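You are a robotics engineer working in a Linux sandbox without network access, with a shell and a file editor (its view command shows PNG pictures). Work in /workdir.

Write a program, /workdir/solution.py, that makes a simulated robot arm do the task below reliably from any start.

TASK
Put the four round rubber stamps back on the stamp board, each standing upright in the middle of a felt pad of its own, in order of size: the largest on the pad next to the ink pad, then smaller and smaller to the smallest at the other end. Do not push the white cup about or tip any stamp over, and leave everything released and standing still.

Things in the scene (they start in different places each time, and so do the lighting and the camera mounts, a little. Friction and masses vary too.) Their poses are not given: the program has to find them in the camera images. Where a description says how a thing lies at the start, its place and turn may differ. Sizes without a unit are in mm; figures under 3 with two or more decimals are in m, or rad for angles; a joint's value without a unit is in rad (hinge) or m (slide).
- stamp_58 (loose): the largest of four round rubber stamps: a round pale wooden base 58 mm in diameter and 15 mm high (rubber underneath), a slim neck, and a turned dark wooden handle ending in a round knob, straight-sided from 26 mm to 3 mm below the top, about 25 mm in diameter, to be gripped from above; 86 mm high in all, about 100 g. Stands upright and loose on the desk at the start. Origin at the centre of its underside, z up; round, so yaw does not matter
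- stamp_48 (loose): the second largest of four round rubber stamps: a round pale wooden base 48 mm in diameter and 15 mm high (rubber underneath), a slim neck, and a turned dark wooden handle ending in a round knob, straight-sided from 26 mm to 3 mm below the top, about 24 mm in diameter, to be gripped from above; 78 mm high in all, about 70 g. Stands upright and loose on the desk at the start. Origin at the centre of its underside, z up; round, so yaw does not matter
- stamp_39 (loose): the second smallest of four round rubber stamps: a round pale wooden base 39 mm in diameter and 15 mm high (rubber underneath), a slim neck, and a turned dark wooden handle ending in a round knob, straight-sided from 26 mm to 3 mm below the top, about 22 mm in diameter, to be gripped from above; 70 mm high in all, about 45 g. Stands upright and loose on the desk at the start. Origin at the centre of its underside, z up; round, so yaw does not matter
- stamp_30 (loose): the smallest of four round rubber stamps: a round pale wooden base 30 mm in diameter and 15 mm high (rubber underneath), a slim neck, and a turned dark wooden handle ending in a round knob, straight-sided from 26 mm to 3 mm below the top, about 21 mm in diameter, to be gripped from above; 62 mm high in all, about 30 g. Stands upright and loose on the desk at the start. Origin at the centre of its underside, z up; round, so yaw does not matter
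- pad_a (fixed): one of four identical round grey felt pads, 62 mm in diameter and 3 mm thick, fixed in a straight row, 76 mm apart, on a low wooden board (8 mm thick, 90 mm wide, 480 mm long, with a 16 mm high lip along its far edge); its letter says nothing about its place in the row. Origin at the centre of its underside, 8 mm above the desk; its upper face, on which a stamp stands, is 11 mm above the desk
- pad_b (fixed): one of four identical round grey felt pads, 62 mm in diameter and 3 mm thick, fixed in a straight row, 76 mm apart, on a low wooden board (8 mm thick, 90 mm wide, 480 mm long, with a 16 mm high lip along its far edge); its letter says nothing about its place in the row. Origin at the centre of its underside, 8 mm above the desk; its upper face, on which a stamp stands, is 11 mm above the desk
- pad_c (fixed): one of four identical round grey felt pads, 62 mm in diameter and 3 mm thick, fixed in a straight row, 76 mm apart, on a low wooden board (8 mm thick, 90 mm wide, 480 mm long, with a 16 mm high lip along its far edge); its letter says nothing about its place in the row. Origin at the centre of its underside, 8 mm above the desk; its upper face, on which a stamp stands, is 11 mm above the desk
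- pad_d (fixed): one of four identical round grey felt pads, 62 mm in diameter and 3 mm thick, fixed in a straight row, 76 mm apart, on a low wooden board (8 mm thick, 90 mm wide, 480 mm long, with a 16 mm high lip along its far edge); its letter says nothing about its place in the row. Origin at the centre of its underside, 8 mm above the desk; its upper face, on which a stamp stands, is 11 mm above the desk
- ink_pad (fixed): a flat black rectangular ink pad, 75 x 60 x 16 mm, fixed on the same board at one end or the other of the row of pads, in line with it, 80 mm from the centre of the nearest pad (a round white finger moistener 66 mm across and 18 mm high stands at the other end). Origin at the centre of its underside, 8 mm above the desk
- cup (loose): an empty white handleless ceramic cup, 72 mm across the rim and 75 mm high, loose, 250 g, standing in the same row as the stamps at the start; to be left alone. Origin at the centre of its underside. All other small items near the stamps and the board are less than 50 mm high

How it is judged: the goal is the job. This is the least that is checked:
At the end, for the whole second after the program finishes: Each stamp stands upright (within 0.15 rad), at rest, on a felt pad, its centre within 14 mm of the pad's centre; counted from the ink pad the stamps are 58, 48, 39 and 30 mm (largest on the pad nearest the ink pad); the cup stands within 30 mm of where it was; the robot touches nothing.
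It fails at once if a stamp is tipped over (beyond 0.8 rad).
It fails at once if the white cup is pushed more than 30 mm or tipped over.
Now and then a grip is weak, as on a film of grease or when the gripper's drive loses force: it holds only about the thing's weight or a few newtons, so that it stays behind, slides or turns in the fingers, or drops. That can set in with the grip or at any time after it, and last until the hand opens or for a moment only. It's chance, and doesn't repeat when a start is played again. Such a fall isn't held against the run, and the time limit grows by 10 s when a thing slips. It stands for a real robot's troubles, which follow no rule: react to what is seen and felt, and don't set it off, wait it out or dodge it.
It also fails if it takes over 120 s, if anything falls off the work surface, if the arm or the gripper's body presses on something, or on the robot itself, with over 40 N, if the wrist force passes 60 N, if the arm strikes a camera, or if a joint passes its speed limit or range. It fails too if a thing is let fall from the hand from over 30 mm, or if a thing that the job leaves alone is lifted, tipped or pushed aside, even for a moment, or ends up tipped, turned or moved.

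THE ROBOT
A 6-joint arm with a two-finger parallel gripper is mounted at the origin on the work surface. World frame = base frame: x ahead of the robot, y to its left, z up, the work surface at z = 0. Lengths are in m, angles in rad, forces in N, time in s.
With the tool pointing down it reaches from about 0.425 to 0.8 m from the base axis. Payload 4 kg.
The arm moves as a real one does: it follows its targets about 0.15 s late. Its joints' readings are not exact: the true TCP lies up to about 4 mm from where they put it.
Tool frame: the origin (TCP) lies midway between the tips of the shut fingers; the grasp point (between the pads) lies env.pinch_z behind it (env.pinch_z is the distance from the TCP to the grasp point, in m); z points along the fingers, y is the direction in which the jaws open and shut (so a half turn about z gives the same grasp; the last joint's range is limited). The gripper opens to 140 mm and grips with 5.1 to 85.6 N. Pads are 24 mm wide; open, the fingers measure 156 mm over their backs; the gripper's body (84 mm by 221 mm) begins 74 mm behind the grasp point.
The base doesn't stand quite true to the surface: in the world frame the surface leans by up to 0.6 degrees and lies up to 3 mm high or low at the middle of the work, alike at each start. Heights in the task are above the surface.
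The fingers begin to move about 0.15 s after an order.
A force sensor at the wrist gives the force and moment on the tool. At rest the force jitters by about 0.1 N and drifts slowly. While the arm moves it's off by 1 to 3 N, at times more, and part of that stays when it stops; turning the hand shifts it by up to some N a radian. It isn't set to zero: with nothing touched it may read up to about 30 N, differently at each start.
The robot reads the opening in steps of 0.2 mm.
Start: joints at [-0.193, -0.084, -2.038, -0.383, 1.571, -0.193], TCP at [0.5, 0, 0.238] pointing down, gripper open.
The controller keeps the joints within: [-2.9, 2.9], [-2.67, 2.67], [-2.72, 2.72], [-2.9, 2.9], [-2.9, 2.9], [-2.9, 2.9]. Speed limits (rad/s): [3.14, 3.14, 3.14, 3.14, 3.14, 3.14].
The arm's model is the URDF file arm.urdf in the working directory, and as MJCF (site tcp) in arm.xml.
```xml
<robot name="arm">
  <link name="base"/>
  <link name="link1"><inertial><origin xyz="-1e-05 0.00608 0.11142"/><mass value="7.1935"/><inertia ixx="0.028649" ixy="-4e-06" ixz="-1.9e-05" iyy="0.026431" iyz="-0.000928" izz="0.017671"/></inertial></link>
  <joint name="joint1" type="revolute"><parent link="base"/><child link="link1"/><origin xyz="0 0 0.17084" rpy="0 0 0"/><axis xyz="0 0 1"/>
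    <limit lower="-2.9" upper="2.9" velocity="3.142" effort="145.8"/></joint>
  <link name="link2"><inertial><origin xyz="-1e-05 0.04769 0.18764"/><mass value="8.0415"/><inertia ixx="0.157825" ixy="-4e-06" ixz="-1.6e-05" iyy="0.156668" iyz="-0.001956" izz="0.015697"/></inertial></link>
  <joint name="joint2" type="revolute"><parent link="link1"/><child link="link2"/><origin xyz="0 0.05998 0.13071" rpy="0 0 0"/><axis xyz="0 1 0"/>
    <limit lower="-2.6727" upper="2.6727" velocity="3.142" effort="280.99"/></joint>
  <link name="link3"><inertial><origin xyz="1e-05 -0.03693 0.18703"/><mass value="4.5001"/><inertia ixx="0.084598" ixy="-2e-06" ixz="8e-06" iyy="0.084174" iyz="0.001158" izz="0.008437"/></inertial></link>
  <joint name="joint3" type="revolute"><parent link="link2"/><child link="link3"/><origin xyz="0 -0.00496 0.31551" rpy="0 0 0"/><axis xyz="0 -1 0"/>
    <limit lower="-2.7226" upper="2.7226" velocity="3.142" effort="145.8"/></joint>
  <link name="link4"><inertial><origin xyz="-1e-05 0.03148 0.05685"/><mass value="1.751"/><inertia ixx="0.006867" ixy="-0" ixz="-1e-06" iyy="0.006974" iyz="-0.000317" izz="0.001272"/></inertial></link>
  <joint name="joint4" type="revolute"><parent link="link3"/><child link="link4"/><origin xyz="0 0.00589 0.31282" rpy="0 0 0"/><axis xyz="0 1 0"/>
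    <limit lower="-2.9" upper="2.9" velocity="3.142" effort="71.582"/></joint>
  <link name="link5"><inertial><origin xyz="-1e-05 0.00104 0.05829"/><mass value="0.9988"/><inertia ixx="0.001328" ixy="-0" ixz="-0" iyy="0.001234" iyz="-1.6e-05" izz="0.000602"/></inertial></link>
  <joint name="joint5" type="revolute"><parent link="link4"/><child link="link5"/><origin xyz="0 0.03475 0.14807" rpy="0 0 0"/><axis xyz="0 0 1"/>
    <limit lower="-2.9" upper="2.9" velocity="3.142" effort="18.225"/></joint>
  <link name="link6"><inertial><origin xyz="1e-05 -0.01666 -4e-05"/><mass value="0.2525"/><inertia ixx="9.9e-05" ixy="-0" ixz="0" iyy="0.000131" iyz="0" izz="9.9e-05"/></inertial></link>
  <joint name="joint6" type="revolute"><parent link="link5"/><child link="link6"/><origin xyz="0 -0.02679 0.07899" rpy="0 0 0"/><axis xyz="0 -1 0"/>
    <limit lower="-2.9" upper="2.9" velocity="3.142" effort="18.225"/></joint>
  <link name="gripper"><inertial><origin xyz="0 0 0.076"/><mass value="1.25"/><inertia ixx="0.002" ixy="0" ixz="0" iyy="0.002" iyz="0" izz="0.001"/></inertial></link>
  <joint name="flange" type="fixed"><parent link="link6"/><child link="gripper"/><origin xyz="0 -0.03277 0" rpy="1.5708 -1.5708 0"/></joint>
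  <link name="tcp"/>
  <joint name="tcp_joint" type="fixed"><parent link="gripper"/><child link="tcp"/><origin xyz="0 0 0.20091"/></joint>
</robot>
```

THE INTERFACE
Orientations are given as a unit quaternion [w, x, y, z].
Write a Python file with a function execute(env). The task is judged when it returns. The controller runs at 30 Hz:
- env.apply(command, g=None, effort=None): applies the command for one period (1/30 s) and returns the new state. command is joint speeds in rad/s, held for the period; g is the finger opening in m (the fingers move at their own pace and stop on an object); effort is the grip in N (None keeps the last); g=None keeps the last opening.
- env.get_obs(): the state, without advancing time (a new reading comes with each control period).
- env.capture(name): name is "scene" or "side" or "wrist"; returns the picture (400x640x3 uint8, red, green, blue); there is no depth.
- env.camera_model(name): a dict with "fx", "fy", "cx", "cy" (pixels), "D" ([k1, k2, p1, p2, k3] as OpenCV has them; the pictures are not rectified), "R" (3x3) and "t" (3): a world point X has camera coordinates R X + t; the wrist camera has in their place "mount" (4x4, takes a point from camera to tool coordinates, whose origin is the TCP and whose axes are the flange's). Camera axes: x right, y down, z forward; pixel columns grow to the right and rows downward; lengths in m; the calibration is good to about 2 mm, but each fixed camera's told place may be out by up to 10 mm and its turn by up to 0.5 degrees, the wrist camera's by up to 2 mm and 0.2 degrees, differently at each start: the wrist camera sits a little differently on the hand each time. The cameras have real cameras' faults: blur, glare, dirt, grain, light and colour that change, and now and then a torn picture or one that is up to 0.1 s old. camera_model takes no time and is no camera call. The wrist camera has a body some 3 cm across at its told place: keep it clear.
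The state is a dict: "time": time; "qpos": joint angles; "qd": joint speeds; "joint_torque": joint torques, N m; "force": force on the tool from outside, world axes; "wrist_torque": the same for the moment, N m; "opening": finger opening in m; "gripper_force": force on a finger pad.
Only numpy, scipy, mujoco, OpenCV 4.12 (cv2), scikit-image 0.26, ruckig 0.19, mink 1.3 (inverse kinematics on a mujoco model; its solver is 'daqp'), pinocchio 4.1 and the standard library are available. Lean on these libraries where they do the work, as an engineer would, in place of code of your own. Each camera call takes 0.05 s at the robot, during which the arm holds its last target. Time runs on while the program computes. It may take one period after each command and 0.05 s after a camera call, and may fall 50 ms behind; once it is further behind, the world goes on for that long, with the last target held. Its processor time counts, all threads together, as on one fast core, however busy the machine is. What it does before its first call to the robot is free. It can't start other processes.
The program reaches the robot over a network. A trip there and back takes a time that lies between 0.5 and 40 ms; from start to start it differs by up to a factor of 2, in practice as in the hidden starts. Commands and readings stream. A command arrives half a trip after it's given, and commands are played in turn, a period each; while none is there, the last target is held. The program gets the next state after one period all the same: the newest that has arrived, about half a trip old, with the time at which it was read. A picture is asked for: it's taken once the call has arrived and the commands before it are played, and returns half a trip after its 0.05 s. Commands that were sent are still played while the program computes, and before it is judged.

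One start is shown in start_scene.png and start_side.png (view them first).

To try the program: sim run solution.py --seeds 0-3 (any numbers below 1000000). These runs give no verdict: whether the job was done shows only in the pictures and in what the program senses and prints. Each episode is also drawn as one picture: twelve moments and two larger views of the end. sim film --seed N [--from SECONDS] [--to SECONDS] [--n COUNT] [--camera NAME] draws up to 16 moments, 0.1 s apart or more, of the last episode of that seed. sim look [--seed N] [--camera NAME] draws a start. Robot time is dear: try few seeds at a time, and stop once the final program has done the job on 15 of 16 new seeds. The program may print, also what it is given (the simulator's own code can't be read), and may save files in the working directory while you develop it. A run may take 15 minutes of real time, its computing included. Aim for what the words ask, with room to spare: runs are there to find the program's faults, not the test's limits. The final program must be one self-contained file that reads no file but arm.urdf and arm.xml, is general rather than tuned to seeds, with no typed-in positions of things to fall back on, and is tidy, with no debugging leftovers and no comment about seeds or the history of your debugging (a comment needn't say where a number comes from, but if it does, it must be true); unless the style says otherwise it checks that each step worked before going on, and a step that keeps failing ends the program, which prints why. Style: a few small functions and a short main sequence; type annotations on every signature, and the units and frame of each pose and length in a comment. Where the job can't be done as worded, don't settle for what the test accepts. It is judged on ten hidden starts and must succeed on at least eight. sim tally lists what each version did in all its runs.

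```bash
cd /workdir; ls -la; cat arm.xml; sim --help; nproc
```

View /workdir/start_scene.png

View /workdir/start_side.png

```text
total 764
drwxr-xr-x  3 agent agent   4096 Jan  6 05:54 .
drwxr-xr-x 23 root  root    4096 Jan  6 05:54 ..
-rw-r--r--  1 agent agent   3069 Jan  1  1970 arm.urdf
-rw-r--r--  1 agent agent   2104 Jan  1  1970 arm.xml
drwxr-xr-x  2 agent agent   4096 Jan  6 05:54 pics
-rw-r--r--  1 agent agent 387846 Jan  1  1970 start_scene.png
-rw-r--r--  1 agent agent 369609 Jan  1  1970 start_side.png
<mujoco model="arm">
  <compiler angle="radian" eulerseq="XYZ"/>
  <worldbody>
    <body name="link1" pos="0 0 0.17084" euler="0 0 0">
      <joint name="joint1" axis="0 0 1" range="-2.9 2.9" armature="2.16"/>
      <inertial pos="-1e-05 0.00608 0.11142" mass="7.1935" fullinertia="0.028649 0.026431 0.017671 -4e-06 -1.9e-05 -0.000928"/>
      <body name="link2" pos="0 0.05998 0.13071" euler="0 0 0">
        <joint name="joint2" axis="0 1 0" range="-2.6727 2.6727" armature="5.34"/>
        <inertial pos="-1e-05 0.04769 0.18764" mass="8.0415" fullinertia="0.157825 0.156668 0.015697 -4e-06 -1.6e-05 -0.001956"/>
        <body name="link3" pos="0 -0.00496 0.31551" euler="0 0 0">
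          <joint name="joint3" axis="0 -1 0" range="-2.7226 2.7226" armature="1.9"/>
          <inertial pos="1e-05 -0.03693 0.18703" mass="4.5001" fullinertia="0.084598 0.084174 0.008437 -2e-06 8e-06 0.001158"/>
          <body name="link4" pos="0 0.00589 0.31282" euler="0 0 0">
            <joint name="joint4" axis="0 1 0" range="-2.9 2.9" armature="0.581"/>
            <inertial pos="-1e-05 0.03148 0.05685" mass="1.751" fullinertia="0.006867 0.006974 0.001272 -0 -1e-06 -0.000317"/>
            <body name="link5" pos="0 0.03475 0.14807" euler="0 0 0">
              <joint name="joint5" axis="0 0 1" range="-2.9 2.9" armature="0.115"/>
              <inertial pos="-1e-05 0.00104 0.05829" mass="0.9988" fullinertia="0.001328 0.001234 0.000602 -0 -0 -1.6e-05"/>
              <body name="link6" pos="0 -0.02679 0.07899" euler="0 0 0">
                <joint name="joint6" axis="0 -1 0" range="-2.9 2.9" armature="0.103"/>
                <inertial pos="1e-05 -0.01666 -4e-05" mass="0.2525" fullinertia="9.9e-05 0.000131 9.9e-05 -0 0 0"/>
                <body name="gripper" pos="0 -0.03277 0" euler="1.5708 -1.5708 0">
                  <inertial pos="0 0 0.076" mass="1.25" diaginertia="0.002 0.002 0.001"/>
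                  <site name="tcp" pos="0 0 0.20091"/>
                </body>
              </body>
            </body>
          </body>
        </body>
      </body>
    </body>
  </worldbody>
</mujoco>usage: sim [-h] {run,look,film,tally} ...

positional arguments:
  {run,look,film,tally}

options:
  -h, --help            show this help message and exit
4
```

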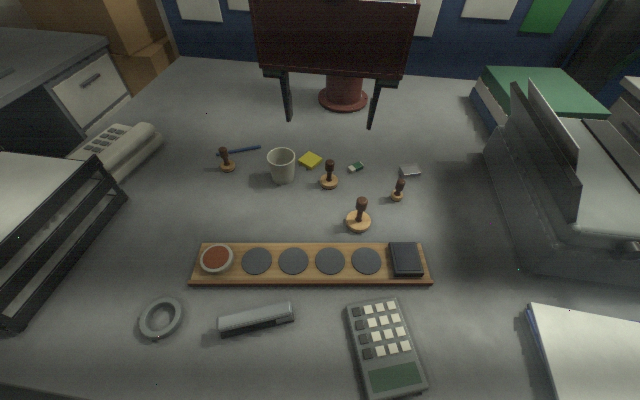

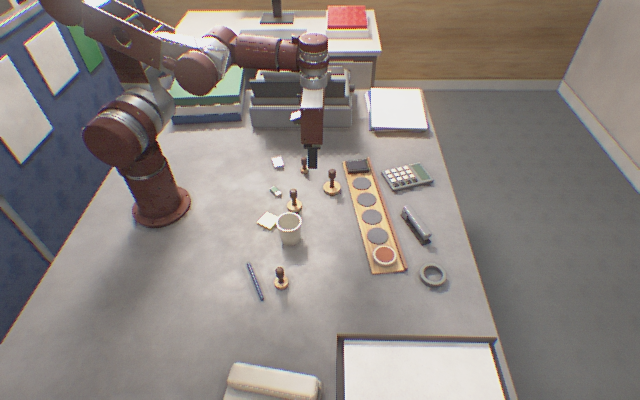

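```bash
cd /workdir; sim run --help; sim look --help; sim film --help; for s in 1 2 3 4 5 6; do sim look --seed $s; done; ls pics
```

```text
usage: sim run [-h] [--seeds SEEDS] [--film] program

positional arguments:
  program

options:
  -h, --help     show this help message and exit
  --seeds SEEDS
  --film
usage: sim look [-h] [--seed SEED] [--camera CAMERA]

options:
  -h, --help       show this help message and exit
  --seed SEED
  --camera CAMERA
usage: sim film [-h] [--seed SEED] [--from START] [--to STOP] [--n N]
                [--camera CAMERA]

options:
  -h, --help       show this help message and exit
  --seed SEED
  --from START
  --to STOP
  --n N
  --camera CAMERA
picture: /workdir/pics/look_1.png
picture: /workdir/pics/look_2.png
picture: /workdir/pics/look_3.png
picture: /workdir/pics/look_4.png
picture: /workdir/pics/look_5.png
picture: /workdir/pics/look_6.png
look_1.png
look_2.png
look_3.png
look_4.png
look_5.png
look_6.png
```

```bash
cd /workdir; python -c "
import cv2,numpy as np
im=[cv2.imread(f'pics/look_{i}.png') for i in range(1,7)]
print(im[0].shape)
cv2.imwrite('m.png',np.vstack([np.hstack(im[i:i+2]) for i in (0,2,4)]))"
cat > p0.py <<E
import numpy as np, cv2
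def execute(env):
    print(env.pinch_z, env.get_obs(), [a for a in dir(env) if a[0]!='_'])
    for n in ('scene','side','wrist'): print(n, env.camera_model(n))
    cv2.imwrite('w0.png', env.capture('wrist')[...,::-1])
E
sim run p0.py --seeds 0
```

View /workdir/m.png

View /workdir/w0.png

```text
(400, 640, 3)
seed 0: ran (1.37 s)
  peaks (forces smoothed over 0.04 s; joint_speed as a share of its limit): {'wrist_N': 0.45, 'joint_speed': 0.0}
  printed:
    0.0115 {'time': 0.0, 'qpos': array([-0.19246782, -0.07927217, -2.04715632, -0.3786726 ,  1.57082032,
           -0.19253211]), 'qd': array([-4.75640247e-04, -2.31775568e-03,  3.22671005e-03, -3.40009600e-03,
           -1.51107666e-04,  3.11445697e-05]), 'joint_torque': array([ 2.20558676e-02, -2.34318330e+01,  2.58780297e+01, -6.07653795e+00,
           -3.80706366e-03,  1.06471675e-02]), 'force': array([  4.09775234,   7.83423513, -13.11968686]), 'wrist_torque': array([ 0.14349099, -0.11565322, -0.02317864]), 'gripper_force': 0.0, 'opening': 0.140399} ['IKError', 'apply', 'camera_model', 'capture', 'get_obs', 'pinch_z']
    scene {'fx': 280.5925925925926, 'fy': 280.5925925925926, 'cx': 319.5, 'cy': 199.5, 'D': array([ 0.003 , -0.0001,  0.    ,  0.    ,  0.    ]), 'R': array([[-0.15253245,  0.98826098,  0.00860753],
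           [ 0.75723276,  0.12246241, -0.64156177],
           [-0.63508456, -0.09134108, -0.76702308]]), 't': array([ 0.09158617, -0.36195606,  1.03258085])}
    side {'fx': 379.3333333333333, 'fy': 379.3333333333333, 'cx': 319.5, 'cy': 199.5, 'D': array([-0.,  0.,  0.,  0.,  0.]), 'R': array([[ 9.99855455e-01,  1.70020178e-02,  3.32922168e-05],
           [ 1.22073983e-02, -7.16527547e-01, -6.97451972e-01],
           [-1.18342360e-02,  6.97351565e-01, -7.16631527e-01]]), 't': array([-5.20918839e-01,  4.89087328e-04,  1.18619391e+00])}
    wrist {'fx': 394.23, 'fy': 393.26, 'cx': 322.97, 'cy': 207.03, 'D': array([-5.429e-02,  5.747e-02,  8.000e-05,  1.700e-04, -1.940e-02]), 'mount': array([[ 6.61477999e-05, -9.69194845e-01, -2.46295246e-01,
             7.36764914e-02],
           [ 9.99999913e-01, -3.72315045e-05,  4.15080591e-04,
            -7.59961097e-03],
           [-4.11463912e-04, -2.46295252e-01,  9.69194758e-01,
            -1.79586074e-01],
           [ 0.00000000e+00,  0.00000000e+00,  0.00000000e+00,
             1.00000000e+00]])}
1 run
```

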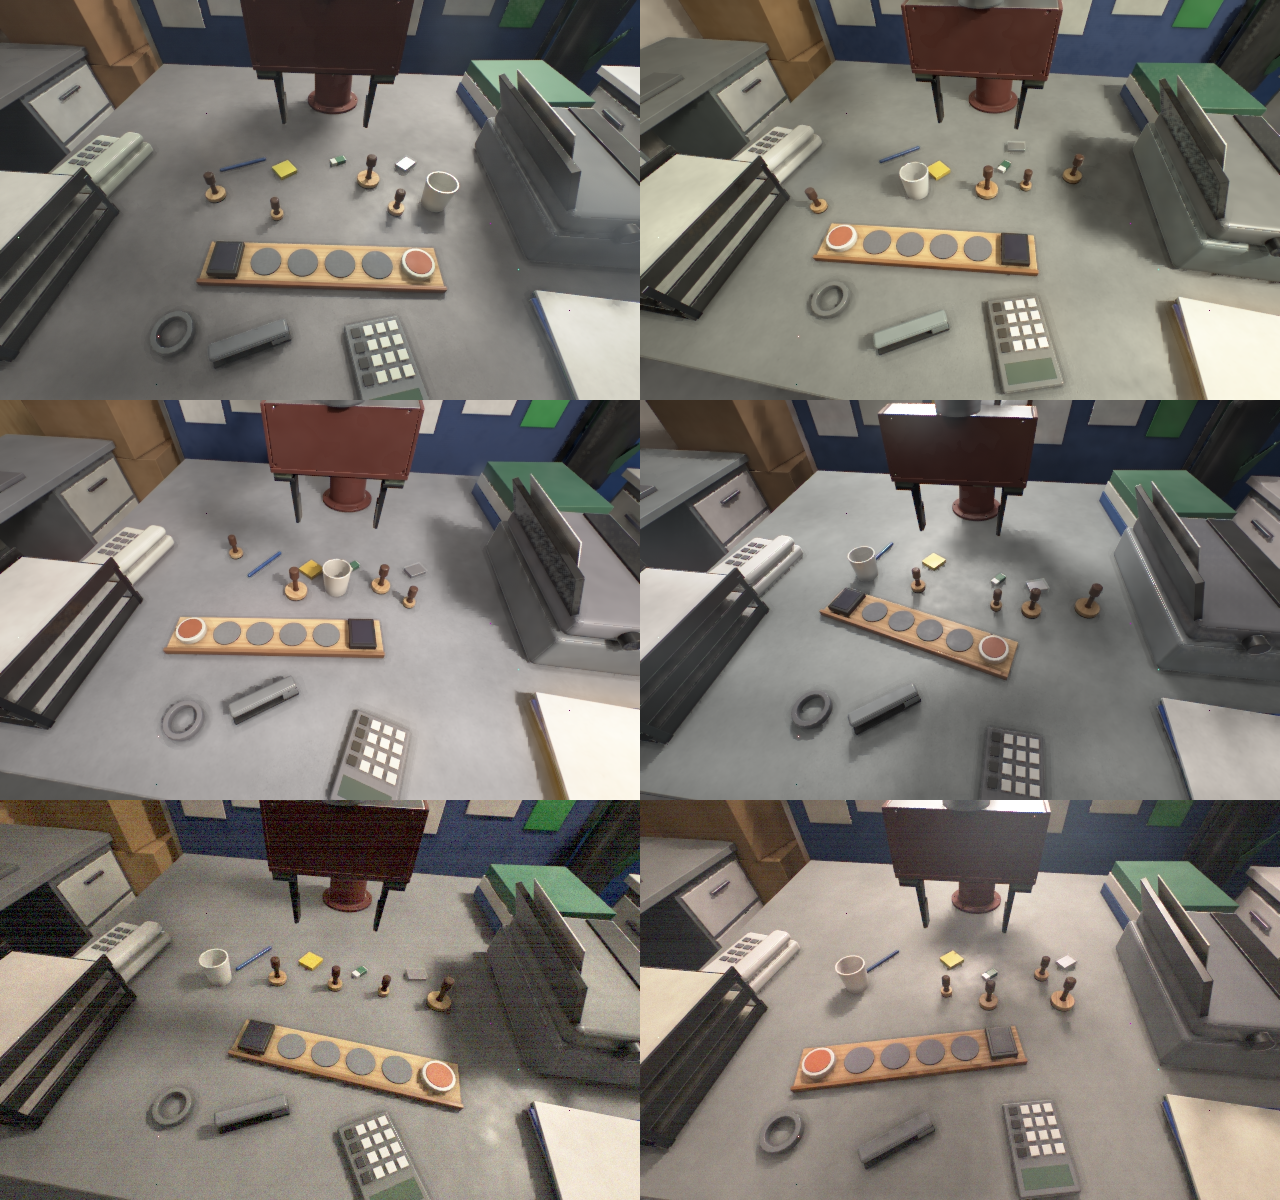

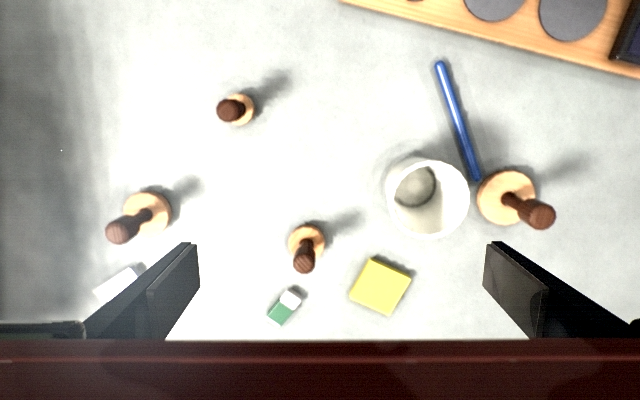

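```bash
cd /workdir; mkdir -p data; cat > p1.py <<'E'
import numpy as np, cv2, mujoco, mink, pickle, time, os
from scipy.spatial.transform import Rotation as Rot
DT=1/30
model=mujoco.MjModel.from_xml_path('arm.xml')
cfg=mink.Configuration(model)
task=mink.FrameTask('tcp','site',1.0,1.0)
def fk(q):
    cfg.update(q); return cfg.get_transform_frame_to_world('tcp','site').as_matrix()
def ik(T,q):
    cfg.update(q); task.set_target(mink.SE3.from_matrix(T))
    for _ in range(3): cfg.integrate_inplace(mink.solve_ik(cfg,[task],1.0,'daqp',1e-9),1.0)
    return cfg.q.copy()
def pose(p,yaw):
    T=np.eye(4); T[:3,:3]=Rot.from_euler('z',yaw).as_matrix()@np.diag([1,-1,-1.]); T[:3,3]=p; return T
def execute(env):
    o=env.get_obs(); q=o['qpos'].copy(); print(fk(q).round(4))
    cur=np.r_[fk(q)[:3,3],0]
    rec=[]
    def snap(n):
        im=env.capture(n); o=env.get_obs(); rec.append((n,im,env.camera_model(n),fk(o['qpos'])))
    snap('scene');snap('side');snap('wrist')
    for g in [(0.6,0,0.32,0),(0.6,0.13,0.26,0),(0.6,-0.13,0.26,0),(0.5,-0.1,0.16,0)]:
        g=np.array(g); n=40; t0=time.process_time()
        for i in range(1,n+1):
            s=i/n; s=s**3*(10-15*s+6*s*s); p=cur+(g-cur)*s
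            qn=ik(pose(p[:3],p[3]),q); o=env.apply((qn-q)/DT); q=qn
        cur=g; e=[]
        for i in range(15):
            o=env.apply(np.zeros(6)); e.append(np.linalg.norm(fk(o['qpos'])[:3,3]-g[:3])*1e3)
        print(np.round(e,1),((fk(o['qpos'])[:3,3]-g[:3])*1e3).round(1),o['force'].round(1),o['time'],time.process_time()-t0)
        snap('wrist')
    pickle.dump(rec,open(f'data/s{time.time_ns()}.pkl','wb'))
E
sim run p1.py --seeds 1-5; python -c "
import pickle,glob,cv2,numpy as np
rows=[]
for f in sorted(glob.glob('data/s*.pkl')):
    r=pickle.load(open(f,'rb')); rows.append(np.hstack([r[i][1] for i in (3,4,6)]))
cv2.imwrite('m.png',np.vstack(rows)[...,::-1])"
```

View /workdir/m.png

```text
seed 1: ran (9.27 s, 0.15 s of it while the program computed)
  peaks (forces smoothed over 0.04 s; joint_speed as a share of its limit): {'wrist_N': 1.42, 'joint_speed': 0.25}
  printed:
    [[ 9.998e-01  0.000e+00 -1.810e-02  4.950e-01]
     [ 1.000e-04 -1.000e+00  3.600e-03  1.000e-03]
     [-1.810e-02 -3.600e-03 -9.998e-01  2.305e-01]
     [ 0.000e+00  0.000e+00  0.000e+00  1.000e+00]]
    [6.1 6.8 7.4 7.9 8.2 8.5 8.7 8.8 8.9 9.  9.1 9.2 9.2 9.3 9.3] [ 3.6 -0.6  8.6] [ 1.1 -7.4 -3.2] 2.1 0.11724929900000003
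    [10.7 10.5 10.4 10.3 10.4 10.4 10.4 10.3 10.2 10.2 10.2 10.1 10.1 10.
     10. ] [ 4.6 -0.   8.9] [ 1.2 -7.1 -3.8] 4.0 0.07762582400000007
    [9.7 9.7 9.7 9.8 9.8 9.9 9.9 9.9 9.9 9.9 9.9 9.9 9.9 9.9 9.9] [ 4.3 -1.2  8.8] [ 1.  -7.3 -3.5] 5.9 0.08662967999999971
    [12.5 11.8 11.4 11.2 11.  10.9 10.8 10.7 10.5 10.5 10.4 10.3 10.3 10.2
     10.1] [ 5.7 -2.4  8. ] [ 1.3 -7.4 -3.5] 7.8083 0.10172980200000037
seed 2: ran (9.19 s, 0.09 s of it while the program computed)
  peaks (forces smoothed over 0.04 s; joint_speed as a share of its limit): {'wrist_N': 1.42, 'joint_speed': 0.25}
  printed:
    [[ 9.998e-01  0.000e+00 -1.810e-02  4.950e-01]
     [ 1.000e-04 -1.000e+00  3.500e-03  1.000e-03]
     [-1.810e-02 -3.500e-03 -9.998e-01  2.305e-01]
     [ 0.000e+00  0.000e+00  0.000e+00  1.000e+00]]
    [6.1 6.8 7.4 7.9 8.2 8.5 8.7 8.8 8.9 9.  9.1 9.2 9.2 9.3 9.4] [ 3.6 -0.6  8.6] [ -0.4  -3.  -11.8] 2.1167 0.12068729300000047
    [10.7 10.5 10.3 10.4 10.4 10.4 10.4 10.3 10.3 10.2 10.2 10.1 10.1 10.
     10. ] [ 4.6 -0.   8.9] [ -0.6  -3.1 -11.7] 4.0167 0.11151271200000057
    [9.8 9.7 9.7 9.7 9.8 9.9 9.9 9.9 9.9 9.9 9.9 9.9 9.9 9.9 9.9] [ 4.3 -1.2  8.8] [ -0.6  -3.  -11.3] 5.9167 0.08936815299999967
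    [12.5 11.8 11.4 11.2 11.  10.9 10.8 10.7 10.5 10.5 10.4 10.3 10.3 10.2
     10.1] [ 5.7 -2.4  8. ] [ -0.3  -2.9 -11.4] 7.8167 0.09082300900000018
seed 3: ran (9.37 s, 0.26 s of it while the program computed)
  peaks (forces smoothed over 0.04 s; joint_speed as a share of its limit): {'wrist_N': 1.42, 'joint_speed': 0.25}
  printed:
    [[ 9.998e-01  0.000e+00 -1.810e-02  4.950e-01]
     [ 1.000e-04 -1.000e+00  3.600e-03  1.000e-03]
     [-1.810e-02 -3.600e-03 -9.998e-01  2.305e-01]
     [ 0.000e+00  0.000e+00  0.000e+00  1.000e+00]]
    [6.1 6.8 7.4 7.9 8.2 8.5 8.7 8.8 8.9 9.  9.1 9.2 9.3 9.3 9.4] [ 3.6 -0.6  8.6] [ 3.4 -0.5 -0.3] 2.1167 0.09065127499999992
    [10.7 10.5 10.4 10.3 10.4 10.4 10.4 10.3 10.3 10.2 10.2 10.1 10.1 10.1
     10. ] [ 4.6 -0.   8.9] [ 3.6 -0.  -0.2] 4.0167 0.10159160000000078
    [9.7 9.6 9.7 9.7 9.8 9.9 9.9 9.9 9.9 9.9 9.9 9.9 9.9 9.9 9.9] [ 4.3 -1.2  8.8] [ 3.4  0.  -0.3] 5.925 0.08670900299999929
    [12.5 11.8 11.4 11.2 11.  10.9 10.8 10.7 10.6 10.5 10.4 10.3 10.2 10.2
     10.1] [ 5.7 -2.4  8. ] [ 3.5 -0.2 -0.1] 7.825 0.09961314800000043
seed 4: ran (9.34 s, 0.24 s of it while the program computed)
  peaks (forces smoothed over 0.04 s; joint_speed as a share of its limit): {'wrist_N': 1.41, 'joint_speed': 0.25}
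  printed:
    [[ 9.998e-01  0.000e+00 -1.810e-02  4.950e-01]
     [ 1.000e-04 -1.000e+00  3.600e-03  1.000e-03]
     [-1.810e-02 -3.600e-03 -9.998e-01  2.305e-01]
     [ 0.000e+00  0.000e+00  0.000e+00  1.000e+00]]
    [6.1 6.8 7.4 7.9 8.2 8.5 8.7 8.8 8.9 9.  9.1 9.2 9.3 9.3 9.4] [ 3.6 -0.6  8.6] [-9.2 -1.  -3.2] 2.1 0.08630317899999973
    [10.7 10.5 10.4 10.4 10.4 10.4 10.4 10.3 10.3 10.2 10.2 10.1 10.1 10.
     10. ] [ 4.6 -0.   8.9] [-9.1 -0.8 -3.2] 4.0 0.0840185739999999
    [9.8 9.6 9.7 9.8 9.8 9.9 9.9 9.9 9.9 9.9 9.9 9.9 9.9 9.9 9.9] [ 4.3 -1.2  8.8] [-9.1 -0.9 -2.9] 5.9 0.09557017599999984
    [12.5 11.8 11.4 11.2 11.  10.9 10.8 10.7 10.6 10.5 10.4 10.3 10.3 10.2
     10.1] [ 5.7 -2.4  8. ] [-9.  -0.6 -3.2] 7.8 0.08957915399999994
seed 5: ran (9.16 s)
  peaks (forces smoothed over 0.04 s; joint_speed as a share of its limit): {'wrist_N': 1.42, 'joint_speed': 0.25}
  printed:
    [[ 9.998e-01  0.000e+00 -1.810e-02  4.951e-01]
     [ 1.000e-04 -1.000e+00  3.600e-03  1.000e-03]
     [-1.810e-02 -3.600e-03 -9.998e-01  2.305e-01]
     [ 0.000e+00  0.000e+00  0.000e+00  1.000e+00]]
    [5.9 6.6 7.3 7.7 8.1 8.4 8.6 8.8 8.9 9.  9.1 9.1 9.2 9.3 9.3] [ 3.6 -0.6  8.6] [ 1.7 -9.3 -2.2] 2.05 0.11698036999999994
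    [10.8 10.5 10.4 10.3 10.3 10.4 10.4 10.3 10.3 10.2 10.1 10.1 10.1 10.
     10. ] [ 4.6 -0.   8.9] [ 1.6 -9.6 -2.1] 3.9583 0.11509435400000001
    [9.8 9.6 9.7 9.7 9.8 9.8 9.9 9.9 9.9 9.9 9.9 9.9 9.8 9.9 9.8] [ 4.3 -1.2  8.8] [ 2.  -9.7 -2. ] 5.8667 0.11310714299999991
    [12.7 11.9 11.5 11.2 11.  10.9 10.8 10.7 10.6 10.5 10.4 10.3 10.3 10.2
     10.2] [ 5.7 -2.4  8. ] [ 1.7 -9.5 -2. ] 7.775 0.13870316300000007
seed 1 drawn, picture: /workdir/pics/film_6_1.png
seed 2 drawn, picture: /workdir/pics/film_6_2.png
seed 3 drawn, picture: /workdir/pics/film_6_3.png
seed 4 drawn, picture: /workdir/pics/film_6_4.png
seed 5 drawn, picture: /workdir/pics/film_6_5.png
5 run
```

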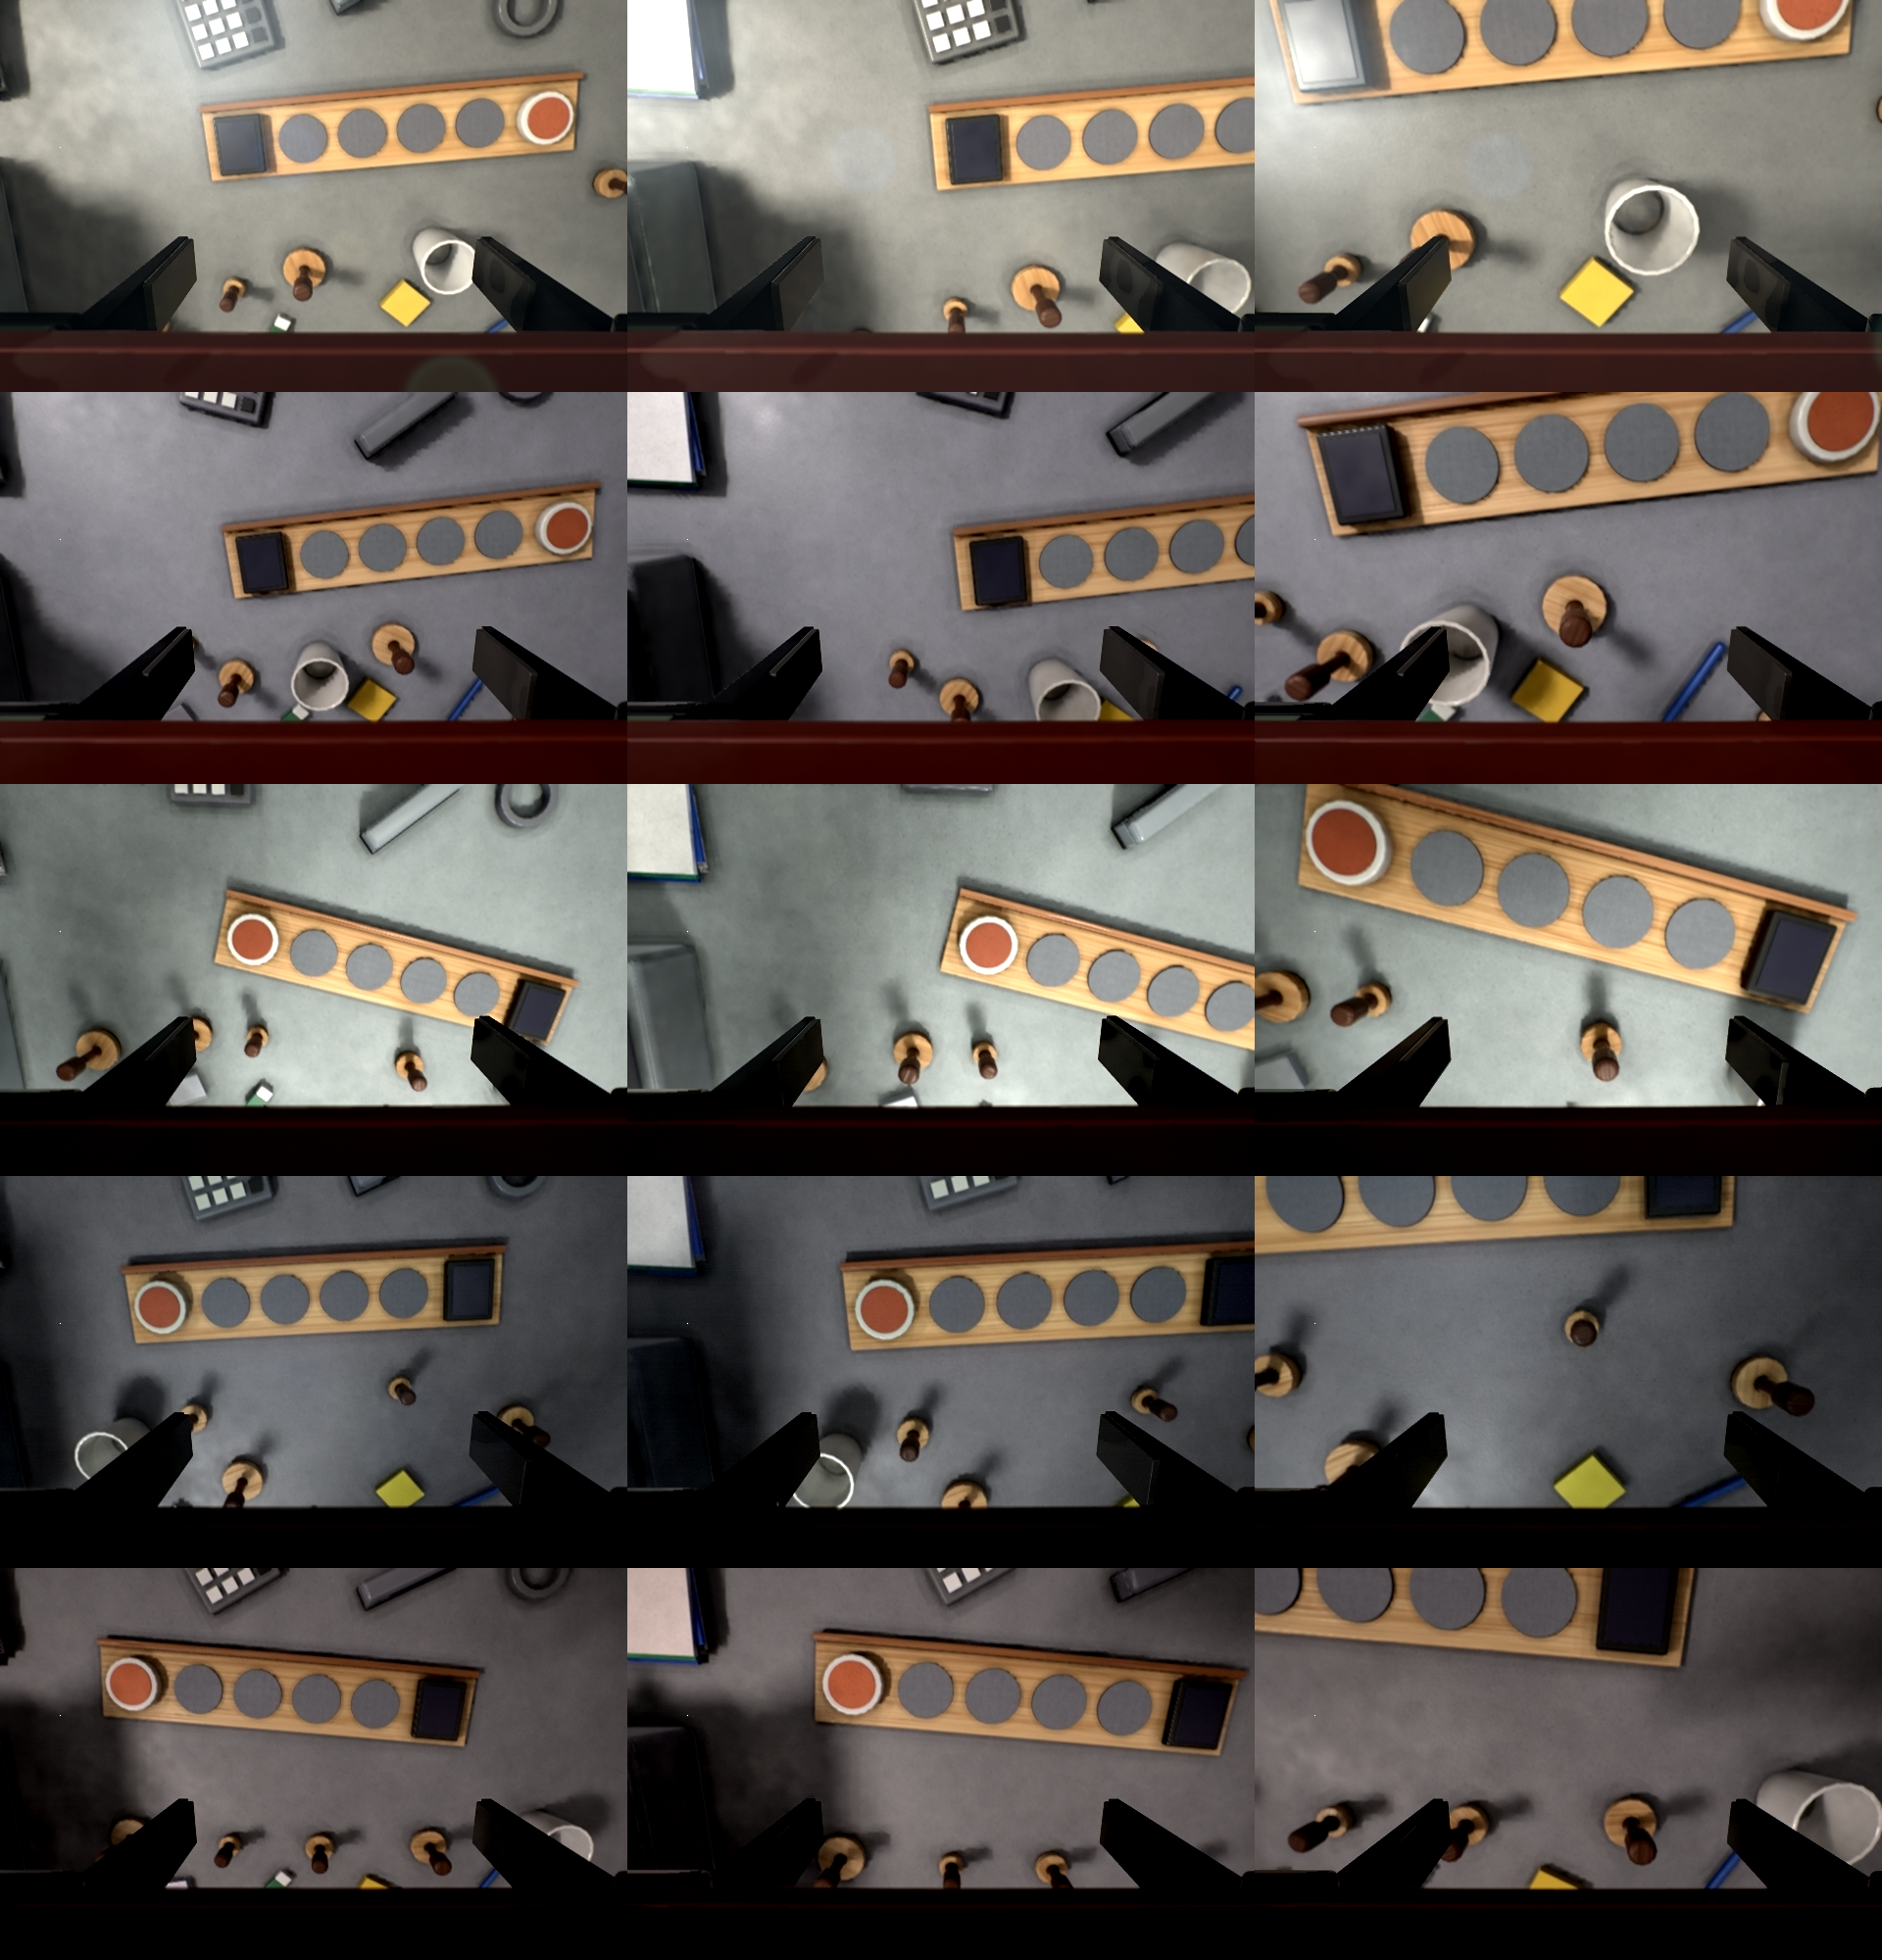

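```bash
cd /workdir; cat > t.py <<'E'
import pickle,glob,cv2,numpy as np
def cam(r):
    n,im,m,T=r
    K=np.array([[m['fx'],0,m['cx']],[0,m['fy'],m['cy']],[0,0,1]])
    if n=='wrist': W=np.linalg.inv(T@m['mount']); R,t=W[:3,:3],W[:3,3]
    else: R,t=m['R'],m['t']
    return K,m['D'],R,t
def top(r,z=0.0):
    K,D,R,t=cam(r)
    xs=np.arange(0.9,0.2,-.002); ys=np.arange(0.55,-0.55,-.002)
    X,Y=np.meshgrid(xs,ys,indexing='ij'); P=np.c_[X.ravel(),Y.ravel(),np.full(X.size,z)]
    uv=cv2.projectPoints(P,cv2.Rodrigues(R)[0],t,K,D)[0].reshape(*X.shape,2).astype('f4')
    o=cv2.remap(r[1],uv,None,cv2.INTER_LINEAR)
    o[::50,:,2]=200; o[:,25::50,2]=200
    return o
rows=[]
for f in sorted(glob.glob('data/s*.pkl')):
    r=pickle.load(open(f,'rb')); rows.append(np.hstack([top(r[i]) for i in (0,1,2)]))
cv2.imwrite('m.png',np.vstack(rows)[...,::-1])
E
python t.py
```

View /workdir/m.png

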